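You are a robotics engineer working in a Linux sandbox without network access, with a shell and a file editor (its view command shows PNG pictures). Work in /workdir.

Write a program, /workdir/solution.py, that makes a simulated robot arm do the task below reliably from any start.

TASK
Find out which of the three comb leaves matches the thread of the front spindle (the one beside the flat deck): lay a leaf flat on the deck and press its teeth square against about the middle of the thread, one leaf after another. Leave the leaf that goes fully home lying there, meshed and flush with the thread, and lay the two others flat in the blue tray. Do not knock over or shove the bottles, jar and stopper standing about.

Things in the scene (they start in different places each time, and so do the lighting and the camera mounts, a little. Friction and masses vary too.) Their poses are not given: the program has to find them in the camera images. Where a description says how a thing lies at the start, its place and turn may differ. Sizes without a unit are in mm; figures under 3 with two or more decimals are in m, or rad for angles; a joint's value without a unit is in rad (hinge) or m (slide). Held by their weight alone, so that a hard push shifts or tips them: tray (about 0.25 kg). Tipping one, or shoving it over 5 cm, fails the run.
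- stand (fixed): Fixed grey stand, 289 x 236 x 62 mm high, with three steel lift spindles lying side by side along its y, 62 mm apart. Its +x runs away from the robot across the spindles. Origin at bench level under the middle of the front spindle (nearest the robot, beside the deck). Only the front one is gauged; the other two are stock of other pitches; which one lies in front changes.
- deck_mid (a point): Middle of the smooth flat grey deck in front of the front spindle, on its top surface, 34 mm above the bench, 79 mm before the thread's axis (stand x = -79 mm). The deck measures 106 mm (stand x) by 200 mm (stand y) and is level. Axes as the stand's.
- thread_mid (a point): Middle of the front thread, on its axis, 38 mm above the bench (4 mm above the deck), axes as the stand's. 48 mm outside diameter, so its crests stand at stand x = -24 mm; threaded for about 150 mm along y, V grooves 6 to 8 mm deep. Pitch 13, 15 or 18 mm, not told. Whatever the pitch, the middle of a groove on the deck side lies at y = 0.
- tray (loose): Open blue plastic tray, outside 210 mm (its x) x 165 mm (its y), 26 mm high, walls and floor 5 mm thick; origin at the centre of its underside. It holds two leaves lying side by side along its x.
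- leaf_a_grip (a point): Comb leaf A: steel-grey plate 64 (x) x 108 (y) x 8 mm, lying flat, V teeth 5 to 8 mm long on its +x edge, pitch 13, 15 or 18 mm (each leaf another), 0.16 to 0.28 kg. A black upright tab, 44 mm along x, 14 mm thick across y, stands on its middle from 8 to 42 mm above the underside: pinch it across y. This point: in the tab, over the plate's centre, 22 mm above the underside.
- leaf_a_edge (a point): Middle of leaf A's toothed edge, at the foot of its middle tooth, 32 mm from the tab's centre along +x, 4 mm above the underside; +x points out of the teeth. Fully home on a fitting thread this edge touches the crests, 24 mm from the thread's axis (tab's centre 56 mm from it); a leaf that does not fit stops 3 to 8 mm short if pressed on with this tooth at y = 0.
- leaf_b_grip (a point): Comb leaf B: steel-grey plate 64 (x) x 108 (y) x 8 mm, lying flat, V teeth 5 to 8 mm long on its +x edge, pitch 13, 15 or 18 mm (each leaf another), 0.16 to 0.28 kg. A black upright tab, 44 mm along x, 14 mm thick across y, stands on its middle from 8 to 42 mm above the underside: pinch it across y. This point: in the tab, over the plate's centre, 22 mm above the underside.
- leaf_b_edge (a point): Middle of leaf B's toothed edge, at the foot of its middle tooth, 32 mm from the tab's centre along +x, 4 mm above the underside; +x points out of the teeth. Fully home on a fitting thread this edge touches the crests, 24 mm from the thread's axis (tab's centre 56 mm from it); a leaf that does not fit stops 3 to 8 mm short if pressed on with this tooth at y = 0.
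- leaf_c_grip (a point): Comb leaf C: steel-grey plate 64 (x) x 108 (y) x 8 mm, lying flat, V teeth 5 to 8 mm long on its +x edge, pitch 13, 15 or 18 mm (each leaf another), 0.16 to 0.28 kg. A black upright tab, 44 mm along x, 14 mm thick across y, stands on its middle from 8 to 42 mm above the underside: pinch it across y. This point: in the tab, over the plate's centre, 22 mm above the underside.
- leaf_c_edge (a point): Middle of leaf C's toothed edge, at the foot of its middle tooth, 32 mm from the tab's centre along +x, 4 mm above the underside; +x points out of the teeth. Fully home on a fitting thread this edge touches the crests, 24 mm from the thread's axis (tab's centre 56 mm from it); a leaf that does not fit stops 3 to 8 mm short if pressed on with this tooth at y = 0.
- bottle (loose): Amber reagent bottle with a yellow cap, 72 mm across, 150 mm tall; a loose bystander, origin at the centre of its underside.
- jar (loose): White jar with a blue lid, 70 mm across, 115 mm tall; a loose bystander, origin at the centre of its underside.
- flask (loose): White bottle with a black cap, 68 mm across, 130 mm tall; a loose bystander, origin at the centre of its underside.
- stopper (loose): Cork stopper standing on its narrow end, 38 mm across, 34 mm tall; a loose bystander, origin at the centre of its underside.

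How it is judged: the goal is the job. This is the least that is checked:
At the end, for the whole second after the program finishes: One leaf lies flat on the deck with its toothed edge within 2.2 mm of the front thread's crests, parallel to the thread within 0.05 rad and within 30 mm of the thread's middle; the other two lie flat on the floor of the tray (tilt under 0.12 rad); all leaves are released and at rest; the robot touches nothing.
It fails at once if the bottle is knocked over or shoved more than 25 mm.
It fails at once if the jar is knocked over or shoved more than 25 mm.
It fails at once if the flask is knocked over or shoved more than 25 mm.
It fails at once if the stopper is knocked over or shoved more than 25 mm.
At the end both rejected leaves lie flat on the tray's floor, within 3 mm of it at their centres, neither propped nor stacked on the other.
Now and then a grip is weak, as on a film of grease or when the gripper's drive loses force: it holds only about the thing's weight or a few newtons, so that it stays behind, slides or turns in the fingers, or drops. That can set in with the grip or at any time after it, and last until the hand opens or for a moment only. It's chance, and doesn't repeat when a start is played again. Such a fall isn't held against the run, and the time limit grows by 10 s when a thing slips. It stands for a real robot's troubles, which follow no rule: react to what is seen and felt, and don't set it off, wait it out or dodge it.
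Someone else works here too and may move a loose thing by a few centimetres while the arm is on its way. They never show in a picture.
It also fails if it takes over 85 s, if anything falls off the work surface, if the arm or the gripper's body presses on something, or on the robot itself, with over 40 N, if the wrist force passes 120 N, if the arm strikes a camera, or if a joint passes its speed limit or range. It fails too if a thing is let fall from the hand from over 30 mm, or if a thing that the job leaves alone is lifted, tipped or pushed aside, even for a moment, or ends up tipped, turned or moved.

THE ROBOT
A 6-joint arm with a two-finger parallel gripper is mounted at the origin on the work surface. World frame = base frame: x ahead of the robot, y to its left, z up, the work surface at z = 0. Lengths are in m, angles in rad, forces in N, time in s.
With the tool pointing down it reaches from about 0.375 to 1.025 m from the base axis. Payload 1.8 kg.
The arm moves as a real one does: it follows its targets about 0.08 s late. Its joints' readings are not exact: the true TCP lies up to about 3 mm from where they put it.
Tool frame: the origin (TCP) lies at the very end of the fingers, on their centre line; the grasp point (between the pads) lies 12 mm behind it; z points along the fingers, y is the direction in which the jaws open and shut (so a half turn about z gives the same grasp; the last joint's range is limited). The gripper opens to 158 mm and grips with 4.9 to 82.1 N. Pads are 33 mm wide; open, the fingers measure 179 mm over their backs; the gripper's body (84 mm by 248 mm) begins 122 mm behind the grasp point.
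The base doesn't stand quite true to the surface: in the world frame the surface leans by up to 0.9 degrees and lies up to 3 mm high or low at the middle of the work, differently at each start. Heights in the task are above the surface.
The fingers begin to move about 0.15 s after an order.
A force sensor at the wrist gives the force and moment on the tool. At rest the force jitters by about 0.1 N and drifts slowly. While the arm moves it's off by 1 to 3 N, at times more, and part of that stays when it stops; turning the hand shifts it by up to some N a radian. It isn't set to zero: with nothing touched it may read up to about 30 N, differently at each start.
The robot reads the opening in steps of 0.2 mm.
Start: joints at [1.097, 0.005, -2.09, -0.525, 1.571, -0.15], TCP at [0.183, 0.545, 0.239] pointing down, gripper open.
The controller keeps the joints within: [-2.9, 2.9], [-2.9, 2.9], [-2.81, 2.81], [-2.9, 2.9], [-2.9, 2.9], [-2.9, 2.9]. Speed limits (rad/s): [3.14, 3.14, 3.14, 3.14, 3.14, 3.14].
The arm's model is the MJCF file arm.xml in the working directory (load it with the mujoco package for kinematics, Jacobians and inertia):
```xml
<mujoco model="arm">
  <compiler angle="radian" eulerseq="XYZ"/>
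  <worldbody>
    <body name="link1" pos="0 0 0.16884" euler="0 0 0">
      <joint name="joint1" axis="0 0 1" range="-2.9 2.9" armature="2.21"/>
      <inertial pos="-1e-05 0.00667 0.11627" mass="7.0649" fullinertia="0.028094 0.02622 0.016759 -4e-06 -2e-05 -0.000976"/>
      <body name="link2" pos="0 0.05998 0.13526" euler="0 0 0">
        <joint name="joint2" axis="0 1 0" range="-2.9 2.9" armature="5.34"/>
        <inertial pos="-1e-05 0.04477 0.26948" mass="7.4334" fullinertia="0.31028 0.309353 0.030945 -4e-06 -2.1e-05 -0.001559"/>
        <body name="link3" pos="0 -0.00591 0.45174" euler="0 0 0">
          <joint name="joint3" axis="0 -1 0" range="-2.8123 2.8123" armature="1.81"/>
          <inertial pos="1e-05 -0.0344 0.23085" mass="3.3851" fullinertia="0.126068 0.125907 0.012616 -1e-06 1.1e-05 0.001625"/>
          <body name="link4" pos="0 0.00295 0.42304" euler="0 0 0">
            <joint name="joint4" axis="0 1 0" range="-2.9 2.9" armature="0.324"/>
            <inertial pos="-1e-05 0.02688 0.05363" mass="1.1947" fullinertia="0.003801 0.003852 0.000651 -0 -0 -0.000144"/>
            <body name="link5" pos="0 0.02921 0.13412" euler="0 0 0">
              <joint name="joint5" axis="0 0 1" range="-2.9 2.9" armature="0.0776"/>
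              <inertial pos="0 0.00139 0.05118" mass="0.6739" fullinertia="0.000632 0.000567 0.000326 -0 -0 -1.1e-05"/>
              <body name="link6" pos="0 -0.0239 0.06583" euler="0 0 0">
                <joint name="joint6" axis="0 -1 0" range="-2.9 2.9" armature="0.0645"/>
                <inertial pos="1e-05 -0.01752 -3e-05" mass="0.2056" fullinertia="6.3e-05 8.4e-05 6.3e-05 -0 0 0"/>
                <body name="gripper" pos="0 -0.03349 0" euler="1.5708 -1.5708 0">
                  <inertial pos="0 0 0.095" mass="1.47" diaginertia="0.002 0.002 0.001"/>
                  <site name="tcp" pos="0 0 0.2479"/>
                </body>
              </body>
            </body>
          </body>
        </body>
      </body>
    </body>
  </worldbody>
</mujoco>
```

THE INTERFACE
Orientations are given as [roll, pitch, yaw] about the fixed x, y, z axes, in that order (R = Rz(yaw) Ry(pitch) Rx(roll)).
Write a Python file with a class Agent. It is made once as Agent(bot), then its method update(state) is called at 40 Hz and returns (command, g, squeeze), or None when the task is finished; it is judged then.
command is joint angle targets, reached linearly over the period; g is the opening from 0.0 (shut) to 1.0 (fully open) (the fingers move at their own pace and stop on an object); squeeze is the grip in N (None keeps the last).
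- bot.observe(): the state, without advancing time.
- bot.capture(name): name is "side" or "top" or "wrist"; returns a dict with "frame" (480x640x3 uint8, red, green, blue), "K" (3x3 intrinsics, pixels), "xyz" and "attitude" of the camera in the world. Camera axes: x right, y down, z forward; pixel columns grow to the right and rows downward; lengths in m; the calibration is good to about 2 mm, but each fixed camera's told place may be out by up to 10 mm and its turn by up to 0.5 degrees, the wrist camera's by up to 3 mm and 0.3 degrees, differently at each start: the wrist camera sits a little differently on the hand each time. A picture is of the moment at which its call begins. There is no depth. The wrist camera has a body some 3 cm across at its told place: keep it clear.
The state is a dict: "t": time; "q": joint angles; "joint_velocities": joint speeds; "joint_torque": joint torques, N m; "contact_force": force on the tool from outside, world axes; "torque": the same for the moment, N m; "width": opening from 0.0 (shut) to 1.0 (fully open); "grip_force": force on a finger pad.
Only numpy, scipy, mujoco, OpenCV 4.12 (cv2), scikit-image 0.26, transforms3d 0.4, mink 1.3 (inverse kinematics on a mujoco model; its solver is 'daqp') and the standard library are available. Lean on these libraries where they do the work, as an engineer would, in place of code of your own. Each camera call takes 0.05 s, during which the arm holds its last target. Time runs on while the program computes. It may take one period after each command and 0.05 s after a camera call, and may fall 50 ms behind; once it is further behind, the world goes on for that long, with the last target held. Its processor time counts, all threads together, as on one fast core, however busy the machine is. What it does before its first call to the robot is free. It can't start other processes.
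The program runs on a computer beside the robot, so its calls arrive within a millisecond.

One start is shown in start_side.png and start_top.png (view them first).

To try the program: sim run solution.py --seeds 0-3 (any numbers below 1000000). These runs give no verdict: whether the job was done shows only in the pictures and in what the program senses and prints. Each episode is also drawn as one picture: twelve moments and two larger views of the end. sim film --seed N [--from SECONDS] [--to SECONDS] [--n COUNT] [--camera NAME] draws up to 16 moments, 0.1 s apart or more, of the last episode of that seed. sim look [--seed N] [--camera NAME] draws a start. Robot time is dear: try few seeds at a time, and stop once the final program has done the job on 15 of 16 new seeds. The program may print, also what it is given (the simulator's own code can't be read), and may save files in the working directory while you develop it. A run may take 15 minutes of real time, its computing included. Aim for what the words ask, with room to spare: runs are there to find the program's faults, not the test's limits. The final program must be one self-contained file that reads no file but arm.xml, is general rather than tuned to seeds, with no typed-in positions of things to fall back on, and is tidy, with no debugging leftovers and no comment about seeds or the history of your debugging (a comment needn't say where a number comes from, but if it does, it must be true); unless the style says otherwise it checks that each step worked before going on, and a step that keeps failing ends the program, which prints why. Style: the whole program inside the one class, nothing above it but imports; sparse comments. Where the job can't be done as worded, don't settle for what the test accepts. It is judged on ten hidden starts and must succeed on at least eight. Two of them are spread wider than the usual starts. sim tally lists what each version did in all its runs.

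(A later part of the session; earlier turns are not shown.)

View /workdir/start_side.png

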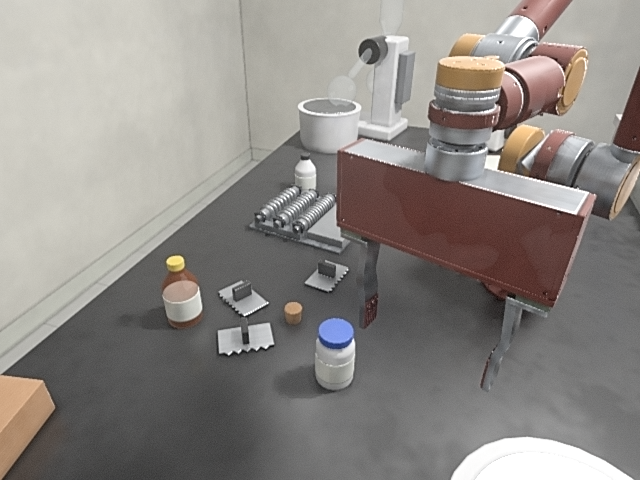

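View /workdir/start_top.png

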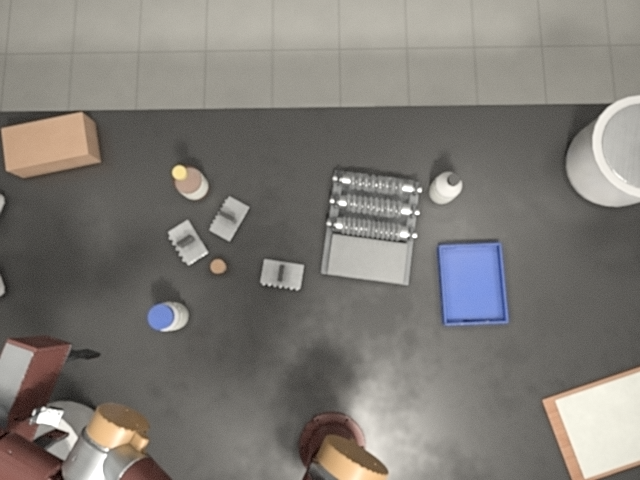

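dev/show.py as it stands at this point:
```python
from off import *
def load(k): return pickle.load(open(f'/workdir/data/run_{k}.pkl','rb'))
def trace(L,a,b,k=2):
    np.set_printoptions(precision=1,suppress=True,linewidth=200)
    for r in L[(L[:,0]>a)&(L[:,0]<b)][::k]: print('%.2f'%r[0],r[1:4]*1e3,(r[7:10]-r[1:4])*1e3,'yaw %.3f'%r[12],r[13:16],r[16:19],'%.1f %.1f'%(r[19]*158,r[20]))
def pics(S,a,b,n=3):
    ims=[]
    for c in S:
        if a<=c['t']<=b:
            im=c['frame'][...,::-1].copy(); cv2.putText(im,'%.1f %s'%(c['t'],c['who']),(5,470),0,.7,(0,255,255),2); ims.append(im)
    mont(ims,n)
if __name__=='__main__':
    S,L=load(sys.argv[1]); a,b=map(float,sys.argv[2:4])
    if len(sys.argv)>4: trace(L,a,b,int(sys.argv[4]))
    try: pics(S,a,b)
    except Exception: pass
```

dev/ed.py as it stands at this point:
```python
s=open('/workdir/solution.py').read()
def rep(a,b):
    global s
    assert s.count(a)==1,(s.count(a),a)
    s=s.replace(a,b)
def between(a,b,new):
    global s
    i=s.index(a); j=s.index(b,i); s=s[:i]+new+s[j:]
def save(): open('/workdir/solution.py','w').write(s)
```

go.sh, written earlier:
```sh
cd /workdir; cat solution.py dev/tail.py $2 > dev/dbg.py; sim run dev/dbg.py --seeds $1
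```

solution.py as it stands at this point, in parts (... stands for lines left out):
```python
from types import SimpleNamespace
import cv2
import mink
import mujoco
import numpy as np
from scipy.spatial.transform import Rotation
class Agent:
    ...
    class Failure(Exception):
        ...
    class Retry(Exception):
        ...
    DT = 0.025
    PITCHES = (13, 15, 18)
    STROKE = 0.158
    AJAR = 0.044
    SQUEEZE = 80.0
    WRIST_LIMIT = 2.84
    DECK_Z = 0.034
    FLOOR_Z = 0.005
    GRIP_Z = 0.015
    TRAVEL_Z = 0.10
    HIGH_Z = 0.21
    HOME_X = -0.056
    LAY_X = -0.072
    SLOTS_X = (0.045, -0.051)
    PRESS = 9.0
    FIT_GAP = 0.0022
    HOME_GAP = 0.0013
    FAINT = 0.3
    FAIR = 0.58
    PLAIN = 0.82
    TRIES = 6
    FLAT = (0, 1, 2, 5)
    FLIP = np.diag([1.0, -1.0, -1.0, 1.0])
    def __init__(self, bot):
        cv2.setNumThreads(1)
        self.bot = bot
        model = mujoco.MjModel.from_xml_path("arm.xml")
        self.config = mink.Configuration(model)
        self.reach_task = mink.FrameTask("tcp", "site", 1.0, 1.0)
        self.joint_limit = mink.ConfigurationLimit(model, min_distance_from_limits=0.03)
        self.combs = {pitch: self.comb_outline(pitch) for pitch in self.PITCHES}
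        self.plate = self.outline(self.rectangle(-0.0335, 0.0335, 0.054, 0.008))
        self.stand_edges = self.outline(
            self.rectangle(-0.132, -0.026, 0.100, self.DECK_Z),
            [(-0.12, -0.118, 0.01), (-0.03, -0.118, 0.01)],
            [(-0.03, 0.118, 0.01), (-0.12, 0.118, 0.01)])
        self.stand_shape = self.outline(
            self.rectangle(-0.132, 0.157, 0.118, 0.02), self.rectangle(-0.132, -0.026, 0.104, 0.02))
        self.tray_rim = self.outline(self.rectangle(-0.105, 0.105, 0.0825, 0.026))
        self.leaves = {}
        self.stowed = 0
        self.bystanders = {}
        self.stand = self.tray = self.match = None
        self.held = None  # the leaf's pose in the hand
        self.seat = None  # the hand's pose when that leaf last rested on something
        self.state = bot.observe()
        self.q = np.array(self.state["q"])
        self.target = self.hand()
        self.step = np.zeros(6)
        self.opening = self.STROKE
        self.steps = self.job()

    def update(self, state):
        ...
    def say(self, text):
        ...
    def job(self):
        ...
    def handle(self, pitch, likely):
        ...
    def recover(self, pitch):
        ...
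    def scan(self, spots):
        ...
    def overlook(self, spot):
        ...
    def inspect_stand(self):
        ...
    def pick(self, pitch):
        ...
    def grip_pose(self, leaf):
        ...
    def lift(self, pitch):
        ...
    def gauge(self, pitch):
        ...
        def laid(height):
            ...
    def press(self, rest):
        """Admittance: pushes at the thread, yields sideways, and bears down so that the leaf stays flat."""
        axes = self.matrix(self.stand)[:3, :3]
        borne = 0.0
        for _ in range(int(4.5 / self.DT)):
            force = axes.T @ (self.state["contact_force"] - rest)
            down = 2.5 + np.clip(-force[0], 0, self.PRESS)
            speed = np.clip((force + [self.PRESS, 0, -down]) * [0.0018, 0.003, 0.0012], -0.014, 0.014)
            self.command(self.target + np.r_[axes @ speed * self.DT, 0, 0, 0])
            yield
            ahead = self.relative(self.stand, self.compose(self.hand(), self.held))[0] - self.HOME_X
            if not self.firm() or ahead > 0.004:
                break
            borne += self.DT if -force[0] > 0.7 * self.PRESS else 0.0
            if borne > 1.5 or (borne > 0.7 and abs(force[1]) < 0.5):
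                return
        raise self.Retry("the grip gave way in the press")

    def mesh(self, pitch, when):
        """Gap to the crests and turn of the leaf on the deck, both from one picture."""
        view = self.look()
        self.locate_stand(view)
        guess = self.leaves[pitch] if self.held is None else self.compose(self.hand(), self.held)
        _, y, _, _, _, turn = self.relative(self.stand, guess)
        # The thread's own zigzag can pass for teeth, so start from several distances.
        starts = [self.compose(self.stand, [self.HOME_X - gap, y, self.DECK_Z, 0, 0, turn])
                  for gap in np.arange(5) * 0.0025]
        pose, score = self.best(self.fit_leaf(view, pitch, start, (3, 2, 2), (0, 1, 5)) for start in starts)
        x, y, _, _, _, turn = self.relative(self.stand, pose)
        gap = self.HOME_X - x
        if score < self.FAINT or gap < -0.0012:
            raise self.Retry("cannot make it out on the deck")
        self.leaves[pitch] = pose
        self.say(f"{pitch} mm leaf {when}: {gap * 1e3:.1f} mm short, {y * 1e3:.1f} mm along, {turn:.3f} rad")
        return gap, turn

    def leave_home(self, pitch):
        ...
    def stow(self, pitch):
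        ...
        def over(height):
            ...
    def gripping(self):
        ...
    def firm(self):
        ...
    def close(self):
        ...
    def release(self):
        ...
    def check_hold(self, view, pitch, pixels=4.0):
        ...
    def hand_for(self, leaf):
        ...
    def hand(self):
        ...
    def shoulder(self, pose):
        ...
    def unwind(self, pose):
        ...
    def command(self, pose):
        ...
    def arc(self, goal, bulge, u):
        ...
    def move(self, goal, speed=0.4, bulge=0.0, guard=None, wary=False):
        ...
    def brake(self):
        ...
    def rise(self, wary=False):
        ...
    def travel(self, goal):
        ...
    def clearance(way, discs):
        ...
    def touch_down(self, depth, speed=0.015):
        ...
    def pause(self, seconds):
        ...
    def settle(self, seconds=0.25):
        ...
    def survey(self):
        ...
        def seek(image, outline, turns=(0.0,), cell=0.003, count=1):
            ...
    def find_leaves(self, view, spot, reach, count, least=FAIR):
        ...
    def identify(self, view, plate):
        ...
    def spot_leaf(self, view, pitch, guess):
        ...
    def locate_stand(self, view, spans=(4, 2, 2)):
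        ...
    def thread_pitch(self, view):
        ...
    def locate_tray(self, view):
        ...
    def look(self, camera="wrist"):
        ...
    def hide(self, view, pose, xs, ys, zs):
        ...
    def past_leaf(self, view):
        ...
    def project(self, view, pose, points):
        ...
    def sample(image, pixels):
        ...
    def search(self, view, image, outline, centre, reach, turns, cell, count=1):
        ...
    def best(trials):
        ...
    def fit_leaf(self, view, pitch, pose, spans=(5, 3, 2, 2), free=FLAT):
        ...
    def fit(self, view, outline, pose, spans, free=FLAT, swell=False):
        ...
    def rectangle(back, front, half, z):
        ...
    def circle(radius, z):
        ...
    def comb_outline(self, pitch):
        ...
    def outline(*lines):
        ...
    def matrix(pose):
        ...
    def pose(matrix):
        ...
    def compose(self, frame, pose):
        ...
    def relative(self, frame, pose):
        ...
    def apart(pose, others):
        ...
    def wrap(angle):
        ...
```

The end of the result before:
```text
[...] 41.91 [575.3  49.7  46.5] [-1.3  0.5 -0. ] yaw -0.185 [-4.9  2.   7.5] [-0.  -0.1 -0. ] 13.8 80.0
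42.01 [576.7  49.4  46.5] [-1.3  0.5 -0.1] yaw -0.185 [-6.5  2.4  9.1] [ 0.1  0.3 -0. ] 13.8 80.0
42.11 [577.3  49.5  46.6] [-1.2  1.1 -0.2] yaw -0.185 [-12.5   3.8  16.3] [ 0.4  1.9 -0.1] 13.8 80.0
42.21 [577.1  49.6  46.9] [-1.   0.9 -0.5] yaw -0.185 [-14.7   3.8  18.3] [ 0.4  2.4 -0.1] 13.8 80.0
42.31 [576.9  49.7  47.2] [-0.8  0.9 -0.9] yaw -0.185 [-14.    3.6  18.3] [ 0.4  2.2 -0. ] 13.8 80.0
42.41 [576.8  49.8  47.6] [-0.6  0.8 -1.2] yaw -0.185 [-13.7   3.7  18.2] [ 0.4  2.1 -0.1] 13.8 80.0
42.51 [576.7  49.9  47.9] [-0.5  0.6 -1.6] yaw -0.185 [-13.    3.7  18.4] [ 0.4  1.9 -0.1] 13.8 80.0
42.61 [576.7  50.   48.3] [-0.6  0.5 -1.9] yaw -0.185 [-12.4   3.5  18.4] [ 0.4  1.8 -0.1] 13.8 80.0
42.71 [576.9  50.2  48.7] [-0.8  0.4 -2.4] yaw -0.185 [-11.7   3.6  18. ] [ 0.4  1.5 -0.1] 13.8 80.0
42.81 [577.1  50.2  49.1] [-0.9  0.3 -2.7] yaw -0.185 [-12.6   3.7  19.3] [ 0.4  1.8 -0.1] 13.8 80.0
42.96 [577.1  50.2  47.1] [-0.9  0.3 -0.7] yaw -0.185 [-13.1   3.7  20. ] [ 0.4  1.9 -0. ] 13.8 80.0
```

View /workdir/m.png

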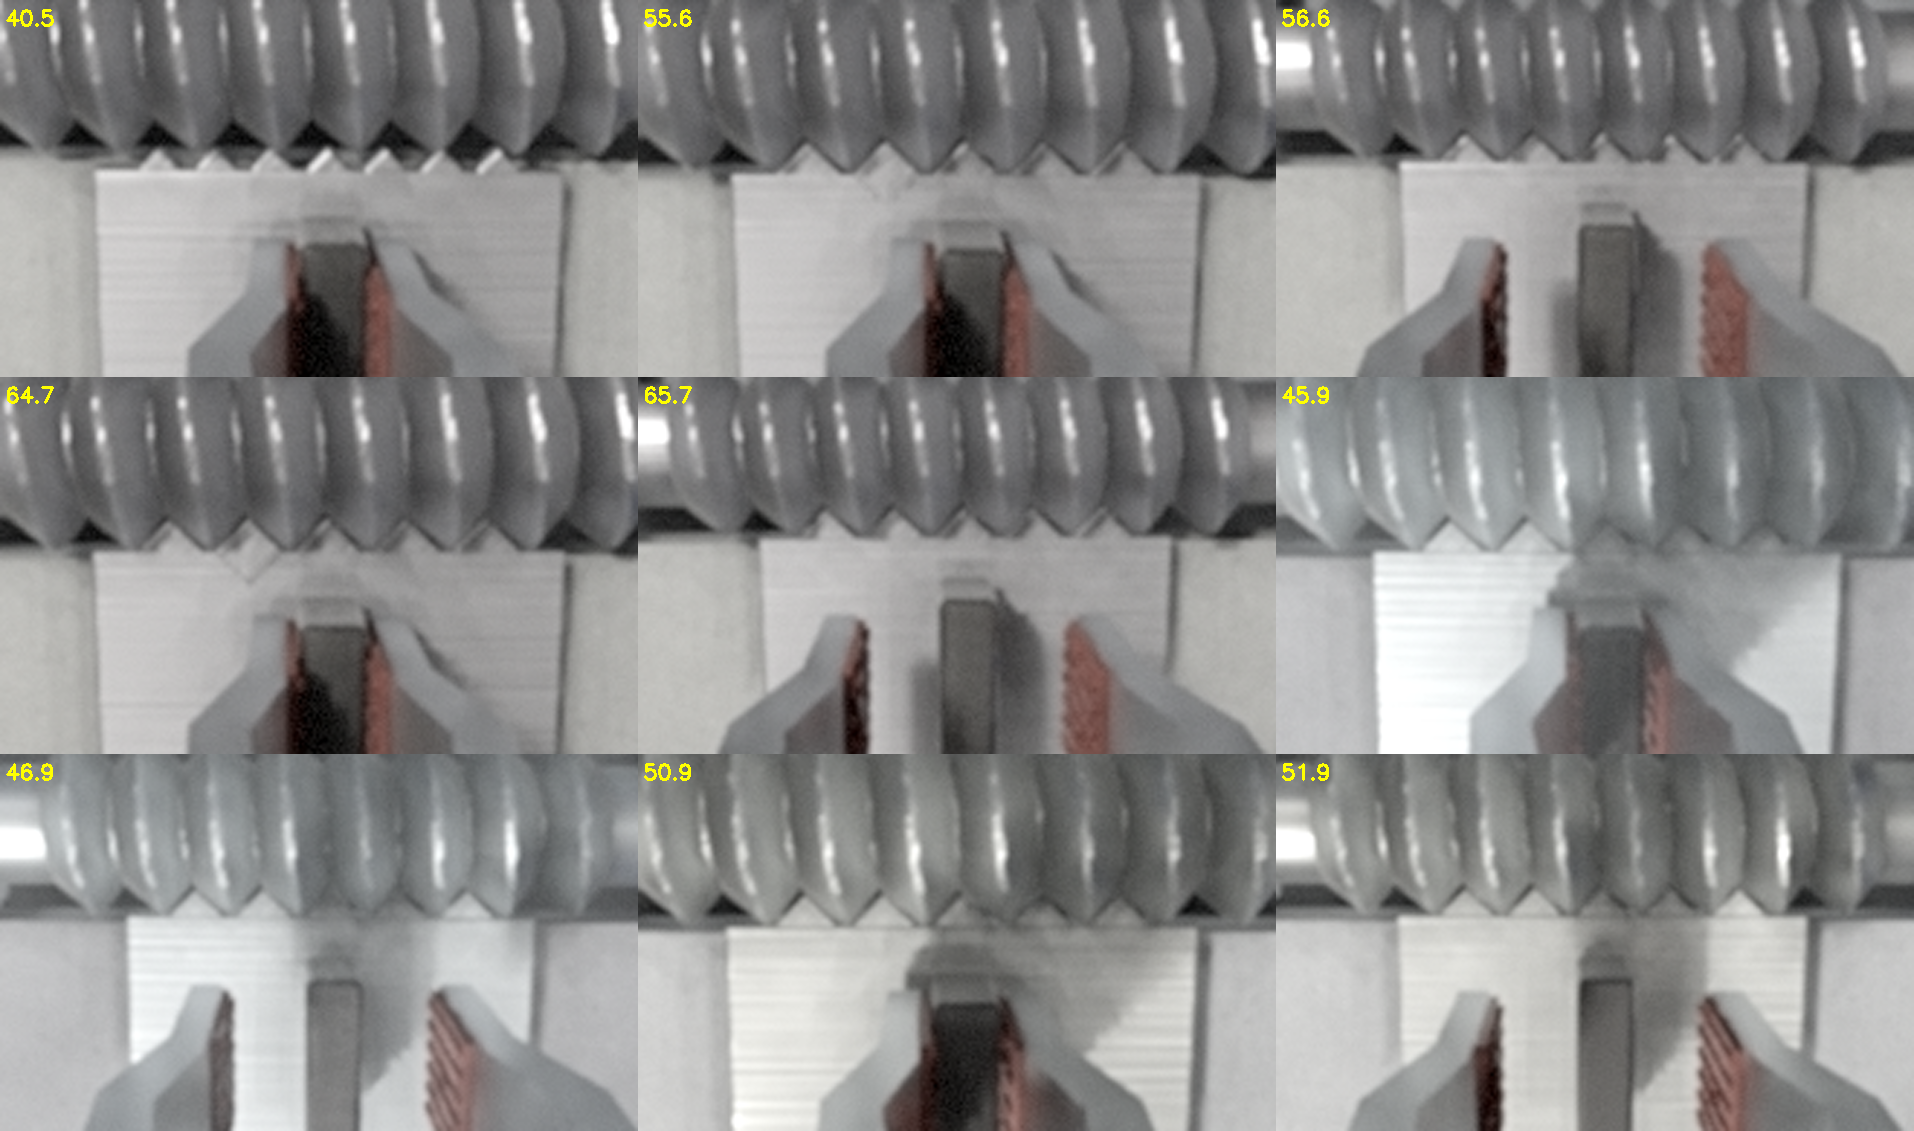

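```bash
cd /workdir; cat > dev/t7.py <<'E'
from show import *
import glob
np.set_printoptions(precision=1,suppress=True,linewidth=200)
for f in sorted(glob.glob('data/run_*.pkl')):
    k=f[9:-4]; S,L=load(k); pitch=None
    for i,c in enumerate(S):
        if c['who'] not in('pick','mesh','inspect_stand'): continue
        A=Agent(Bot(c)); A.say=lambda t:0; v=A.look(); A.stand=c['stand']; A.held=c['held']; A.leaves=dict(c['leaves'])
        if c['who']=='inspect_stand': A.stand=S[i+1]['stand']; tp=A.thread_pitch(v); continue
        if c['who']=='pick':
            if c['held'] is None: pitch=min(c['leaves'],key=lambda p:np.linalg.norm(c['leaves'][p][:2]-v.hand[:2]))
            continue
        if pitch!=tp and len(sys.argv)<2: continue
        A.locate_stand(v)
        g=A.leaves[pitch] if A.held is None else A.compose(v.hand,A.held); x,y,_,_,_,turn=A.relative(A.stand,g)
        st=[A.compose(A.stand,[A.HOME_X-gap,y,A.DECK_Z,0,0,turn]) for gap in np.arange(5)*.0025]
        G=lambda p:(A.HOME_X-A.relative(A.stand,p)[0])*1e3
        tr=[A.fit_leaf(v,pitch,s,(3,2,2),(0,1,5)) for s in st]
        P,N=A.combs[pitch]
        tab=A.outline([(.022,.005,.042),(.022,-.005,.042)]*1,[(-.022,-.005,.042),(-.022,.005,.042)])
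        out=[]
        b=A.best(tr)[0]
        for m in [(P[:,2]>.02)&(N[:,0]<-.9),(P[:,2]>.02)&(N[:,0]>.9),(P[:,2]<.02)&(N[:,0]<-.9),(P[:,2]<.02)&(N[:,0]>.9)]:
            p,s=A.fit(v,(P[m],N[m]),A.compose(A.stand,[A.HOME_X-(.0005 if pitch==tp else .0045),A.relative(A.stand,b)[1],A.DECK_Z,0,0,turn]),(4,2),(0,)) if m.any() else (b,0); out.append('%.1f(%.1f)'%(G(p),s))
        print(k,'%.1f'%c['t'],pitch,'H' if A.held is not None else '-','felt %.1f'%G(g) if A.held is not None else '        ','best %.1f'%G(b),'|',' '.join('%.1f(%.2f)'%(G(p),s) for p,s in tr),'| tabF tabB back shoulder',*out)
E
python dev/t7.py
```

```text
104111 47.3 18 H felt -0.8 best -0.2 | -0.2(0.81) -0.2(0.80) 3.4(0.42) 5.5(0.33) 10.7(0.28) | tabF tabB back shoulder -0.5(0.9) -1.5(1.0) 0.5(0.0) -0.2(1.0)
104111 48.3 18 -          best 0.5 | 0.2(0.83) 0.3(0.83) 0.5(0.84) 4.2(0.37) 10.3(0.24) | tabF tabB back shoulder -0.9(0.9) -1.7(1.0) 0.6(0.8) -0.2(1.0)
172307 45.9 18 H felt -1.0 best 0.8 | 0.6(0.73) 0.8(0.73) 5.5(0.39) 7.0(0.32) 12.4(0.23) | tabF tabB back shoulder -1.0(0.9) -1.4(1.0) 0.5(0.0) -0.5(0.9)
172307 46.9 18 -          best 0.2 | 0.1(0.75) 0.1(0.75) 0.2(0.76) 5.7(0.35) 9.9(0.22) | tabF tabB back shoulder -0.7(0.8) -1.1(1.0) 0.0(0.6) -0.3(0.9)
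175359 52.7 13 H felt -0.6 best -0.2 | -0.2(0.71) -0.2(0.71) 4.3(0.35) 7.1(0.32) 10.4(0.35) | tabF tabB back shoulder -0.6(0.9) -1.2(1.0) 0.5(0.0) -0.3(1.0)
175359 54.1 13 -          best 0.4 | 0.4(0.83) 0.4(0.83) 0.4(0.82) 6.9(0.29) 9.6(0.38) | tabF tabB back shoulder -0.9(0.8) -1.1(1.0) 0.6(0.7) -0.2(1.0)
19561 48.6 18 H felt 0.5 best 0.5 | 0.5(0.74) 0.5(0.74) 4.8(0.52) 5.0(0.52) 7.5(0.31) | tabF tabB back shoulder 0.6(0.9) -0.1(1.0) 0.5(0.0) 0.1(1.0)
19561 49.6 18 -          best 0.4 | 0.4(0.71) 0.4(0.71) 2.6(0.61) 3.4(0.62) 5.4(0.44) | tabF tabB back shoulder 0.2(0.9) -0.2(0.9) 0.3(0.5) -0.3(0.9)
206169 42.8 18 H felt -0.4 best 4.4 | -0.3(0.46) 2.6(0.38) 4.4(0.48) 4.8(0.47) 10.9(0.24) | tabF tabB back shoulder -0.4(0.9) -1.0(1.0) 0.5(0.0) -0.5(0.9)
206169 56.0 18 H felt 0.7 best 0.2 | 0.1(0.48) 0.2(0.50) 4.8(0.47) 5.2(0.46) 8.0(0.33) | tabF tabB back shoulder 0.3(0.9) -0.6(1.0) 0.5(0.0) -0.2(0.9)
206169 57.0 18 -          best 0.5 | 0.4(0.54) 0.5(0.54) 4.7(0.41) 4.7(0.41) 8.1(0.30) | tabF tabB back shoulder 0.8(0.9) 0.1(0.8) 0.3(0.6) 0.1(0.9)
212652 44.9 18 H felt 0.1 best 0.2 | 0.2(0.52) 0.2(0.52) 5.1(0.44) 5.1(0.44) 8.6(0.25) | tabF tabB back shoulder 0.4(0.9) -0.6(1.0) 0.5(0.0) 0.1(1.0)
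212652 45.9 18 -          best 0.1 | 0.1(0.55) 0.2(0.54) 2.7(0.52) 4.4(0.49) 5.6(0.45) | tabF tabB back shoulder 0.5(0.9) -0.7(1.0) -0.1(0.5) 0.2(1.0)
231272 51.2 15 H felt -0.6 best 1.3 | 1.3(0.77) 1.3(0.76) 3.6(0.36) 5.4(0.34) 11.7(0.27) | tabF tabB back shoulder 0.1(0.9) -1.1(1.0) 0.5(0.0) 1.3(0.0)
231272 52.2 15 -          best 1.0 | -0.0(0.66) 0.3(0.67) 1.0(0.69) 5.0(0.36) 12.6(0.27) | tabF tabB back shoulder -0.1(0.9) -0.9(0.9) -0.8(0.6) 1.0(0.0)
253156 42.5 13 H felt -0.7 best 0.1 | 0.1(0.84) 0.2(0.84) 3.5(0.32) 4.9(0.32) 9.8(0.23) | tabF tabB back shoulder -0.8(1.0) -1.4(1.0) 0.5(0.0) -0.3(0.9)
253156 43.5 13 -          best -0.2 | -0.2(0.83) -0.2(0.83) 1.3(0.71) 4.6(0.37) 10.3(0.23) | tabF tabB back shoulder -0.5(0.9) -1.3(1.0) -0.4(0.5) -0.2(1.0)
290082 66.7 13 H felt -0.6 best 0.3 | 0.3(0.79) 0.4(0.79) 3.9(0.41) 7.1(0.27) 11.0(0.24) | tabF tabB back shoulder -1.7(0.9) -2.1(1.0) 0.5(0.0) -0.5(0.9)
290082 68.0 13 -          best -0.3 | -0.3(0.83) -0.3(0.83) -0.2(0.83) 9.9(0.31) 10.7(0.30) | tabF tabB back shoulder -1.0(0.9) -1.6(1.0) -0.5(0.7) -0.8(1.0)
304025 55.7 18 H felt -1.3 best -0.0 | -0.0(0.63) -0.0(0.63) 3.5(0.42) 7.4(0.27) 12.1(0.27) | tabF tabB back shoulder -0.8(0.8) -1.6(1.0) 0.5(0.0) -0.3(0.9)
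304025 56.7 18 -          best 0.8 | -0.3(0.57) -0.2(0.59) 0.8(0.64) 5.7(0.34) 11.6(0.21) | tabF tabB back shoulder -0.4(0.8) -1.1(0.9) -0.9(0.5) -0.2(0.9)
347705 57.0 18 H felt -0.8 best 0.0 | -0.2(0.74) 0.0(0.74) 3.6(0.41) 6.1(0.32) 11.2(0.26) | tabF tabB back shoulder -0.9(1.0) -1.6(1.0) 0.5(0.0) -0.4(1.0)
347705 58.0 18 -          best -0.1 | -0.2(0.77) -0.2(0.77) -0.1(0.78) 5.0(0.35) 11.6(0.26) | tabF tabB back shoulder -0.9(0.8) -1.3(1.0) -0.4(0.6) -0.5(0.9)
352810 50.9 18 H felt -0.5 best 0.3 | 0.3(0.81) 0.3(0.82) 3.5(0.44) 5.9(0.35) 11.8(0.26) | tabF tabB back shoulder -0.5(1.0) -1.7(1.0) 0.5(0.0) -0.2(1.0)
352810 51.9 18 -          best 0.2 | -0.1(0.82) -0.1(0.82) 0.2(0.84) 4.3(0.34) 11.7(0.25) | tabF tabB back shoulder -0.8(0.9) -1.7(1.0) -0.4(0.6) -0.3(1.0)
381183 44.7 13 H felt -0.7 best -0.3 | -0.3(0.58) -0.3(0.58) 3.2(0.41) 6.8(0.29) 11.1(0.27) | tabF tabB back shoulder -0.3(1.0) -1.3(1.0) 0.5(0.0) -0.4(1.0)
381183 46.1 13 -          best 0.7 | 0.7(0.71) 0.7(0.71) 0.7(0.71) 6.9(0.27) 9.9(0.28) | tabF tabB back shoulder 0.5(0.9) -0.2(1.0) 1.3(0.4) 0.6(1.0)
514034 55.6 18 H felt 1.8 best 1.6 | 1.6(0.75) 1.6(0.76) 1.6(0.77) 5.0(0.64) 6.1(0.51) | tabF tabB back shoulder 1.4(0.9) 0.9(1.0) 0.5(0.0) 1.9(1.0)
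514034 56.6 18 -          best 1.7 | 1.7(0.73) 1.7(0.74) 1.9(0.74) 4.1(0.65) 5.3(0.59) | tabF tabB back shoulder 1.6(1.0) 1.2(0.9) 1.7(0.4) 1.9(0.9)
514034 64.7 18 H felt -0.8 best -0.5 | -0.7(0.63) -0.5(0.69) 3.0(0.63) 3.4(0.57) 9.1(0.23) | tabF tabB back shoulder -0.9(1.0) -1.4(1.0) 0.5(0.0) -0.3(0.9)
514034 65.7 18 -          best -0.3 | -0.3(0.74) -0.3(0.74) 2.1(0.69) 2.6(0.69) 9.4(0.18) | tabF tabB back shoulder -0.6(0.9) -0.9(1.0) -0.1(0.4) 0.0(1.0)
59855 46.2 15 H felt -0.1 best 1.0 | 1.0(0.76) 1.0(0.76) 3.0(0.42) 4.7(0.39) 9.7(0.25) | tabF tabB back shoulder -0.8(0.9) -1.6(0.9) 0.5(0.0) 1.0(0.0)
59855 47.6 15 -          best 0.2 | -0.4(0.71) -0.3(0.72) 0.2(0.78) 4.9(0.36) 11.8(0.25) | tabF tabB back shoulder -0.3(0.9) -1.4(0.9) -1.1(0.7) 0.2(0.0)
```

```bash
cd /workdir; python - <<'E'
import sys; sys.path.insert(0,'dev')
from ed import *
between("        # The thread's own zigzag","        x, y, _, _, _, turn = self.relative(self.stand, pose)",'''        # The thread's own zigzag can pass for teeth, so the tab's ends give the first estimate.
        starts = [self.compose(self.stand, [self.HOME_X - gap, y, self.DECK_Z, 0, 0, turn])
                  for gap in np.arange(6) * 0.002]
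        rough = self.best(self.fit(view, self.tab_ends, start, (3, 2), (0,)) for start in starts)[0]
        pose, score = self.fit_leaf(view, pitch, rough, (3, 2, 2), (0, 1, 5))
''')
rep('''        self.plate = ''','''        self.tab_ends = self.outline([(0.022, 0.006, 0.042), (0.022, -0.006, 0.042)],
                                     [(-0.022, -0.006, 0.042), (-0.022, 0.006, 0.042)])
        self.plate = ''')
rep('''            self.command(self.target + np.r_[axes @ speed''','''            if 0 < borne <= 0.8:
                speed[1] += 0.03 * np.cos(2 * np.pi * borne / 0.4)  # a wiggle frees teeth stuck on a flank
            self.command(self.target + np.r_[axes @ speed''')
rep('''            borne += self.DT if -force[0] > 0.7 * self.PRESS else 0.0
            if borne > 1.5 or (borne > 0.7 and abs(force[1]) < 0.5):
                return
''','''            bearing = -force[0] > 0.7 * self.PRESS
            if bearing or borne:
                borne += self.DT
            if bearing and borne > (1.2 if abs(force[1]) < 0.6 else 2.0):
                return
''')
rep("range(int(4.5 / self.DT))","range(int(5.0 / self.DT))")
rep("PRESS = 9.0","PRESS = 10.0")
save()
E
cat > dev/t8.py <<'E'
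from show import *
import glob
M=[];N=[]
for f in sorted(glob.glob('data/run_*.pkl')):
    k=f[9:-4]; S,L=load(k); pitch=None
    for i,c in enumerate(S):
        if c['who'] not in('pick','mesh','inspect_stand'): continue
        A=Agent(Bot(c)); A.say=lambda t:0; v=A.look(); A.stand=c['stand']; A.held=c['held']; A.leaves=dict(c['leaves'])
        if c['who']=='inspect_stand': A.stand=S[i+1]['stand']; tp=A.thread_pitch(v); continue
        if c['who']=='pick':
            if c['held'] is None: pitch=min(c['leaves'],key=lambda p:np.linalg.norm(c['leaves'][p][:2]-v.hand[:2]))
            continue
        try: g=A.mesh(pitch,'')[0]
        except Exception as e: print(k,c['t'],e); continue
        (M if pitch==tp else N).append(round(float(g*1e3),1))
print(sorted(M)); print(sorted(N))
E
python dev/t8.py; bash dev/go.sh 21; bash dev/go.sh 37-39
```

```text
[-0.7, -0.4, -0.4, -0.3, -0.3, -0.3, -0.3, -0.2, -0.2, -0.2, -0.2, -0.1, -0.1, 0.0, -0.0, -0.0, 0.1, 0.1, 0.1, 0.2, 0.2, 0.3, 0.4, 0.4, 0.4, 0.4, 0.5, 0.6, 0.7, 1.0, 1.3, 1.6, 1.7]
[2.9, 3.8, 4.0, 4.0, 4.1, 4.1, 4.1, 4.2, 4.2, 4.2, 4.2, 4.3, 4.3, 4.4, 4.4, 4.5, 4.7, 4.8, 4.8, 4.9, 5.0, 5.2, 5.3, 5.4, 5.8, 6.0, 6.0, 6.3, 6.4, 7.1]
seed 21: ran (51.97 s, 0.87 s of it while the program computed)
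  peaks (forces smoothed over 0.04 s; joint_speed as a share of its limit): {'wrist_N': 17.85, 'joint_speed': 0.82}
  printed:
      3.3 s  the thread looks like 18 mm
      3.3 s    grip off -0.10 h 0.015 r 0.64
      5.6 s    grip off -0.09 h 0.015 r 0.64
     15.3 s  15 mm leaf pressed: 5.0 mm short, -2.4 mm along, 0.009 rad
     20.5 s  15 mm leaf in the tray at 45, -1, 4 mm, 0.02 rad
     33.7 s  13 mm leaf pressed: 4.2 mm short, 0.7 mm along, 0.005 rad
     39.3 s  13 mm leaf in the tray at -51, -1, 4 mm, 0.00 rad
     49.2 s  18 mm leaf pressed: -0.3 mm short, 1.7 mm along, 0.004 rad
     50.2 s  18 mm leaf let go: -0.2 mm short, 2.0 mm along, 0.001 rad
     50.6 s  done: the 18 mm leaf matches the thread
    saved 514034 by ['bottle', 'jar', 'stopper', 'flask']
seed 21 drawn, picture: /workdir/pics/film_22_21.png
1 run
seed 37: ran (49.54 s, 0.72 s of it while the program computed)
  peaks (forces smoothed over 0.04 s; joint_speed as a share of its limit): {'wrist_N': 17.64, 'joint_speed': 0.82}
  printed:
      3.1 s  the thread looks like 15 mm
     11.7 s  13 mm leaf pressed: 3.7 mm short, 1.1 mm along, 0.008 rad
     17.7 s  13 mm leaf in the tray at 46, -0, 6 mm, -0.00 rad
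     28.9 s  18 mm leaf pressed: 6.7 mm short, -1.4 mm along, -0.001 rad
     34.9 s  18 mm leaf in the tray at -50, -0, 8 mm, -0.01 rad
     46.8 s  15 mm leaf pressed: 0.9 mm short, 1.9 mm along, 0.004 rad
     47.8 s  15 mm leaf let go: 0.3 mm short, 2.6 mm along, -0.003 rad
     48.2 s  done: the 15 mm leaf matches the thread
    saved 540737 by ['bottle', 'jar', 'stopper', 'flask']
seed 38: ran (49.34 s, 0.52 s of it while the program computed)
  peaks (forces smoothed over 0.04 s; joint_speed as a share of its limit): {'wrist_N': 30.98, 'joint_speed': 0.81}; upsets: ['leaf_a was moved 34 mm at 0.9 s']
  printed:
      3.0 s  the thread looks like 13 mm
     11.7 s  18 mm leaf pressed: 5.8 mm short, -1.7 mm along, -0.004 rad
     17.4 s  18 mm leaf in the tray at 45, -0, 3 mm, -0.01 rad
     30.7 s  15 mm leaf pressed: 4.4 mm short, -0.6 mm along, -0.008 rad
     36.3 s  15 mm leaf in the tray at -50, -1, 3 mm, -0.00 rad
     46.6 s  13 mm leaf pressed: -0.4 mm short, 1.8 mm along, 0.003 rad
     47.6 s  13 mm leaf let go: -0.3 mm short, 2.1 mm along, -0.007 rad
     48.0 s  done: the 13 mm leaf matches the thread
    saved 530024 by ['bottle', 'jar', 'stopper', 'flask']
seed 39: ran (50.37 s, 0.89 s of it while the program computed)
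  peaks (forces smoothed over 0.04 s; joint_speed as a share of its limit): {'wrist_N': 16.54, 'joint_speed': 0.79}
  printed:
      3.4 s  the thread looks like 18 mm
     11.9 s  13 mm leaf pressed: 3.9 mm short, -0.1 mm along, 0.004 rad
     17.5 s  13 mm leaf in the tray at 46, -1, 4 mm, 0.00 rad
     27.3 s  15 mm leaf pressed: 4.7 mm short, -2.1 mm along, -0.004 rad
     33.1 s  15 mm leaf in the tray at -51, -1, 2 mm, -0.00 rad
     47.6 s  18 mm leaf pressed: 0.1 mm short, 0.3 mm along, -0.006 rad
     48.6 s  18 mm leaf let go: 0.1 mm short, 0.2 mm along, -0.001 rad
     49.0 s  done: the 18 mm leaf matches the thread
    saved 179513 by ['bottle', 'jar', 'stopper', 'flask']
seed 37 drawn, picture: /workdir/pics/film_25_37.png
seed 38 drawn, picture: /workdir/pics/film_25_38.png
seed 39 drawn, picture: /workdir/pics/film_25_39.png
3 run
```

```bash
cd /workdir; python - <<'E'
import sys; sys.path.insert(0,'dev')
from show import *
S,L=load(530024); f=np.linalg.norm(L[:,13:16]-L[0,13:16],axis=1); t=L[f.argmax(),0]; trace(L,t-.9,t+.6,2)
print(); S,L=load(540737); trace(L,45.2,47.3,2)
ims=[]
for k,p in ((540737,15),(530024,13),(179513,18)):
  S,L=load(k)
  for c in [c for c in S if c['who']=='mesh'][-2:]:
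    A=Agent(Bot(c)); A.held=c['held']; A.stand=c['stand']; A.leaves=dict(c['leaves']); v=A.look(); A.mesh(p,''); v.clear[:]=1
    ims.append(draw(A,v,[(A.stand_edges,A.stand),(A.outline([(-.016,0,.042),(-.04,0,.042)]),A.stand)],2.8)[450:850,480:1420])
mont(ims,2)
E
```

View /workdir/m.png

```text
29.04 [ 451.4 -134.5   49.6] [-1.7 -0.2 -0.1] yaw 0.060 [3.  1.6 1.8] [-0.1  0.6 -0.2] 13.8 80.0
29.09 [ 452.1 -134.5   49.6] [-2.  -0.6 -0.2] yaw 0.059 [3.  0.4 1.1] [-0.4  0.6 -0.2] 13.8 80.0
29.14 [ 452.6 -134.4   49.6] [-2.3 -0.9 -0.4] yaw 0.059 [-0.2  1.9  5.4] [-0.2  1.5 -0.3] 13.8 80.0
29.19 [ 452.9 -134.1   49.6] [-2.4 -1.1 -0.5] yaw 0.059 [-2.8  2.5  8.4] [-0.   2.3 -0.4] 13.8 80.0
29.24 [ 452.9 -132.5   49.7] [-2.4 -2.7 -0.7] yaw 0.058 [-4.1  2.7 10. ] [-0.   2.7 -0.4] 13.8 80.0
29.29 [ 453.  -132.1   49.7] [-2.5 -3.1 -0.7] yaw 0.058 [-3.   0.3  6.6] [-0.6  2.3 -0.3] 13.8 80.0
29.34 [ 453.4 -133.2   49.6] [-2.8 -1.9 -0.6] yaw 0.057 [-1.4 -1.9  3.5] [-1.2  1.9 -0.4] 13.8 80.0
29.39 [ 453.8 -135.    49.4] [-3.1 -0.  -0.4] yaw 0.057 [-2.8 -1.5  5.2] [-1.1  2.2 -0.4] 13.8 80.0
29.44 [ 453.5 -136.1   49.7] [-2.8  1.  -0.7] yaw 0.057 [-10.6   2.2  16.6] [-0.   4.2 -0.5] 13.8 80.0
29.49 [ 452.8 -135.8   50.4] [-1.9  0.7 -1.4] yaw 0.057 [-14.8   4.3  23.9] [ 0.6  5.4 -0.6] 13.8 80.0
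29.54 [ 452.  -134.4   51.1] [-1.2 -0.7 -2.1] yaw 0.057 [-13.9   3.7  23.7] [ 0.4  5.1 -0.7] 13.8 80.0
29.59 [ 451.4 -132.6   51.6] [-0.6 -2.4 -2.6] yaw 0.057 [-8.4  1.2 14.8] [-0.4  3.5 -0.7] 13.8 80.0
29.64 [ 451.6 -131.8   51.4] [-1.  -3.3 -2.3] yaw 0.058 [-0.3 -3.3  0.2] [-1.4  1.4 -0.4] 13.8 80.0
29.69 [ 452.2 -132.2   50.9] [-1.7 -2.7 -1.6] yaw 0.058 [ 0.6 -4.2 -2.8] [-1.5  1.1 -0.4] 13.8 80.0
29.74 [ 452.7 -133.7   50.6] [-2.2 -1.1 -1.3] yaw 0.057 [ 0.3 -3.7 -1.2] [-1.5  1.3 -0.5] 13.8 80.0
29.79 [ 453.3 -135.8   50.2] [-2.8  1.  -0.9] yaw 0.057 [ 0.2 -3.9 -1.9] [-1.4  1.2 -0.4] 13.8 80.0
29.84 [ 453.8 -137.5   49.9] [-3.2  2.8 -0.8] yaw 0.057 [-1.1 -2.8  1.2] [-1.3  1.5 -0.5] 13.8 80.0
29.89 [ 453.4 -137.4   50.3] [-2.6  2.5 -1.4] yaw 0.058 [-12.    4.3  19.6] [ 0.3  4.4 -0.6] 13.8 80.0
29.94 [ 452.6 -135.9   51. ] [-1.7  0.9 -2.1] yaw 0.058 [-15.3   6.8  25.9] [ 1.   5.3 -0.7] 13.8 80.1
29.99 [ 451.8 -134.6   51.7] [-0.9 -0.4 -2.8] yaw 0.059 [-14.1   6.4  23.9] [ 0.8  5.  -0.7] 13.8 80.1
30.04 [ 451.5 -134.1   51.9] [-0.7 -1.  -2.9] yaw 0.059 [-6.5  2.2  9.2] [-0.3  2.9 -0.5] 13.8 80.0
30.09 [ 451.8 -134.4   51.5] [-1.1 -0.8 -2.2] yaw 0.059 [-1.1 -2.1 -1.8] [-0.9  1.6 -0.4] 13.8 80.0
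30.14 [ 452.1 -134.8   51.1] [-1.6 -0.4 -1.8] yaw 0.059 [-1.3 -1.7 -1.3] [-0.9  1.6 -0.4] 13.8 80.0
30.19 [ 452.5 -135.1   50.7] [-1.9 -0.1 -1.4] yaw 0.059 [-1.5 -1.7 -1. ] [-0.9  1.6 -0.4] 13.8 80.0
30.24 [ 452.8 -135.4   50.3] [-2.3  0.2 -1. ] yaw 0.059 [-1.5 -1.5 -0.9] [-0.9  1.7 -0.4] 13.8 80.0
30.29 [ 453.  -135.5   49.9] [-2.4  0.4 -0.8] yaw 0.059 [-3.8  0.2  4. ] [-0.6  2.2 -0.4] 13.8 80.0
30.34 [ 452.9 -135.3   50. ] [-2.3  0.2 -1. ] yaw 0.059 [-7.2  2.3 11.6] [-0.3  3.  -0.5] 13.8 80.0
30.39 [ 452.5 -134.9   50.3] [-1.9 -0.2 -1.3] yaw 0.059 [-8.8  3.2 15. ] [-0.1  3.4 -0.5] 13.8 80.1
30.44 [ 452.2 -134.5   50.6] [-1.6 -0.6 -1.6] yaw 0.059 [-8.6  3.  14.8] [-0.1  3.3 -0.5] 13.8 80.1
30.49 [ 451.9 -134.1   50.9] [-1.2 -1.  -1.9] yaw 0.059 [-8.5  3.1 14.7] [-0.1  3.3 -0.5] 13.8 80.1

45.22 [620.   4.  48.] [-1.3 -0.9 -0. ] yaw 0.082 [-3.2  3.4 -3.8] [-0.1  0.3 -0.1] 13.8 79.9
45.27 [620.7   4.   47.9] [-1.3 -0.6  0. ] yaw 0.082 [-3.2  3.6 -4.5] [-0.2  0.3 -0.1] 13.8 79.9
45.32 [621.4   4.1  47.9] [-1.3 -0.4  0. ] yaw 0.083 [-3.   3.9 -4.1] [-0.1  0.3 -0.1] 13.8 79.9
45.37 [622.1   4.2  47.9] [-1.3 -0.2  0. ] yaw 0.083 [-2.9  3.6 -4.2] [-0.1  0.3 -0.1] 13.8 79.9
45.42 [622.8   4.2  47.9] [-1.3 -0.1  0. ] yaw 0.083 [-2.5  3.6 -4.2] [-0.1  0.3 -0.1] 13.8 79.9
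45.47 [623.5   4.3  47.9] [-1.3 -0.  -0. ] yaw 0.083 [-3.4  3.6 -3.3] [-0.1  0.6 -0.1] 13.8 79.9
45.52 [624.    4.5  47.9] [-1.7 -0.  -0.2] yaw 0.084 [-6.7  4.3 -0.5] [-0.1  1.4 -0.1] 13.8 79.9
45.57 [624.4   4.8  47.9] [-1.8 -0.1 -0.3] yaw 0.084 [-9.4  5.4  2.4] [-0.   2.2 -0. ] 13.8 80.0
45.62 [624.5   5.8  47.9] [-1.7 -1.  -0.5] yaw 0.084 [-10.3   5.3   3.8] [-0.1  2.7 -0. ] 13.8 80.0
45.67 [624.6   6.9  48. ] [-1.7 -1.9 -0.5] yaw 0.084 [-10.9   4.5   4. ] [-0.2  2.8 -0. ] 13.8 80.0
45.72 [624.8   6.7  47.9] [-1.8 -1.5 -0.6] yaw 0.083 [-9.9  3.1  2.1] [-0.6  2.4 -0. ] 13.8 80.0
45.77 [625.2   5.5  47.9] [-2.2 -0.1 -0.5] yaw 0.083 [-9.8  2.5  1.4] [-0.9  2.3 -0.1] 13.8 80.0
45.82 [625.4   4.   47.8] [-2.3  1.4 -0.5] yaw 0.083 [-12.4   3.    4.7] [-0.7  3.1 -0.1] 13.8 80.0
45.87 [625.3   3.3  47.8] [-2.3  2.1 -0.7] yaw 0.083 [-13.5   3.3   6.3] [-0.7  3.6 -0.1] 13.8 80.0
45.92 [625.2   3.7  47.9] [-2.1  1.7 -0.8] yaw 0.083 [-14.2   3.5   7.1] [-0.7  3.7 -0.1] 13.8 80.1
45.97 [624.9   5.1  48. ] [-1.8  0.4 -0.9] yaw 0.083 [-14.3   3.7   7.2] [-0.6  3.8 -0.2] 13.8 80.1
46.02 [624.6   6.6  48.1] [-1.6 -1.2 -1. ] yaw 0.084 [-13.9   3.5   6.8] [-0.7  3.7 -0.2] 13.8 80.1
46.07 [624.4   7.5  48.2] [-1.3 -2.1 -1. ] yaw 0.084 [-14.4   3.2   7.1] [-0.7  3.7 -0.2] 13.8 80.1
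46.12 [624.4   7.2  48.2] [-1.3 -1.7 -1.1] yaw 0.084 [-12.8   2.    4.9] [-1.1  3.3 -0.1] 13.8 80.0
46.17 [624.5   5.8  48.1] [-1.4 -0.3 -1. ] yaw 0.083 [-11.6   1.3   3.9] [-1.2  3.  -0.1] 13.8 80.0
46.22 [624.7   4.2  48.1] [-1.6  1.3 -1. ] yaw 0.083 [-12.3   1.9   4.4] [-1.   3.2 -0.1] 13.8 80.0
46.27 [624.8   3.2  48. ] [-1.7  2.3 -0.9] yaw 0.083 [-12.1   1.5   3.7] [-1.2  3.  -0.1] 13.8 80.0
46.32 [624.8   3.3  47.9] [-1.7  2.2 -0.8] yaw 0.084 [-12.6   2.    4.6] [-1.1  3.2 -0.2] 13.8 80.0
46.37 [624.6   4.5  47.9] [-1.6  1.  -0.8] yaw 0.084 [-12.7   2.4   5.1] [-0.9  3.3 -0.2] 13.8 80.1
46.42 [624.6   4.4  47.8] [-1.6  1.1 -0.7] yaw 0.084 [-12.4   2.2   4.4] [-1.1  3.2 -0.2] 13.8 80.0
46.47 [624.6   4.4  47.8] [-1.6  1.1 -0.7] yaw 0.084 [-12.6   2.3   5.1] [-1.   3.3 -0.2] 13.8 80.1
46.52 [624.6   4.3  47.8] [-1.6  1.2 -0.7] yaw 0.084 [-12.3   2.5   5. ] [-1.   3.2 -0.2] 13.8 80.0
46.57 [624.7   4.2  47.7] [-1.6  1.3 -0.6] yaw 0.084 [-12.3   2.1   4.6] [-1.   3.3 -0.2] 13.8 80.0
46.62 [624.6   4.1  47.7] [-1.6  1.4 -0.6] yaw 0.084 [-12.6   2.3   5.1] [-1.   3.3 -0.2] 13.8 80.1
46.67 [624.6   4.1  47.6] [-1.6  1.4 -0.6] yaw 0.084 [-12.7   2.4   5. ] [-1.   3.2 -0.2] 13.8 80.0
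46.72 [624.6   4.   47.6] [-1.5  1.5 -0.5] yaw 0.084 [-12.7   2.3   5.1] [-1.   3.3 -0.2] 13.8 80.1
46.77 [624.6   3.9  47.6] [-1.5  1.6 -0.5] yaw 0.084 [-12.4   2.3   4.6] [-1.   3.2 -0.2] 13.8 80.0
46.82 [624.6   3.9  47.5] [-1.5  1.6 -0.5] yaw 0.084 [-12.6   2.4   4.9] [-1.   3.3 -0.2] 13.8 80.1
46.92 [624.6   3.9  47.5] [-1.5  1.6 -0.5] yaw 0.084 [-12.4   2.2   4.8] [-1.   3.3 -0.2] 13.8 80.0
46.97 [624.6   3.9  47.5] [-1.5  1.6 -0.5] yaw 0.084 [-12.6   2.1   4.8] [-1.   3.3 -0.2] 13.8 80.1
47.02 [624.6   3.9  47.5] [-1.5  1.6 -0.5] yaw 0.084 [-12.6   2.4   4.9] [-1.   3.2 -0.2] 13.8 80.0
47.07 [624.6   3.9  47.5] [-0.2  4.4 -0.4] yaw 0.085 [-1.3  5.2 -6.3] [ 0.2 -0.1 -0.1] 20.2 0.0
47.12 [624.6   3.9  47.5] [-0.4  4.9 -0.3] yaw 0.086 [-3.   4.7 -5.4] [ 0.2  0.1 -0.1] 32.3 0.0
47.17 [624.6   3.9  48. ] [-0.5  4.3 -1. ] yaw 0.086 [-2.4  3.3 -5.3] [ 0.   0.  -0.1] 39.9 0.0
47.22 [624.6   3.9  50.6] [-0.6  3.9 -3.7] yaw 0.086 [-2.2  2.5 -5.2] [-0.1  0.1 -0.1] 42.6 0.0
47.27 [624.6   3.9  55.9] [-0.4  4.3 -8.8] yaw 0.087 [-1.9  4.3 -5.3] [ 0.1  0.  -0. ] 43.5 0.0
  0.0 s  15 mm leaf : 0.9 mm short, 1.9 mm along, 0.004 rad
  0.0 s  15 mm leaf : 0.3 mm short, 2.6 mm along, -0.003 rad
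  0.0 s  13 mm leaf : -0.4 mm short, 1.8 mm along, 0.003 rad
  0.0 s  13 mm leaf : -0.3 mm short, 2.1 mm along, -0.007 rad
  0.0 s  18 mm leaf : 0.1 mm short, 0.3 mm along, -0.006 rad
  0.0 s  18 mm leaf : 0.1 mm short, 0.2 mm along, -0.001 rad
```

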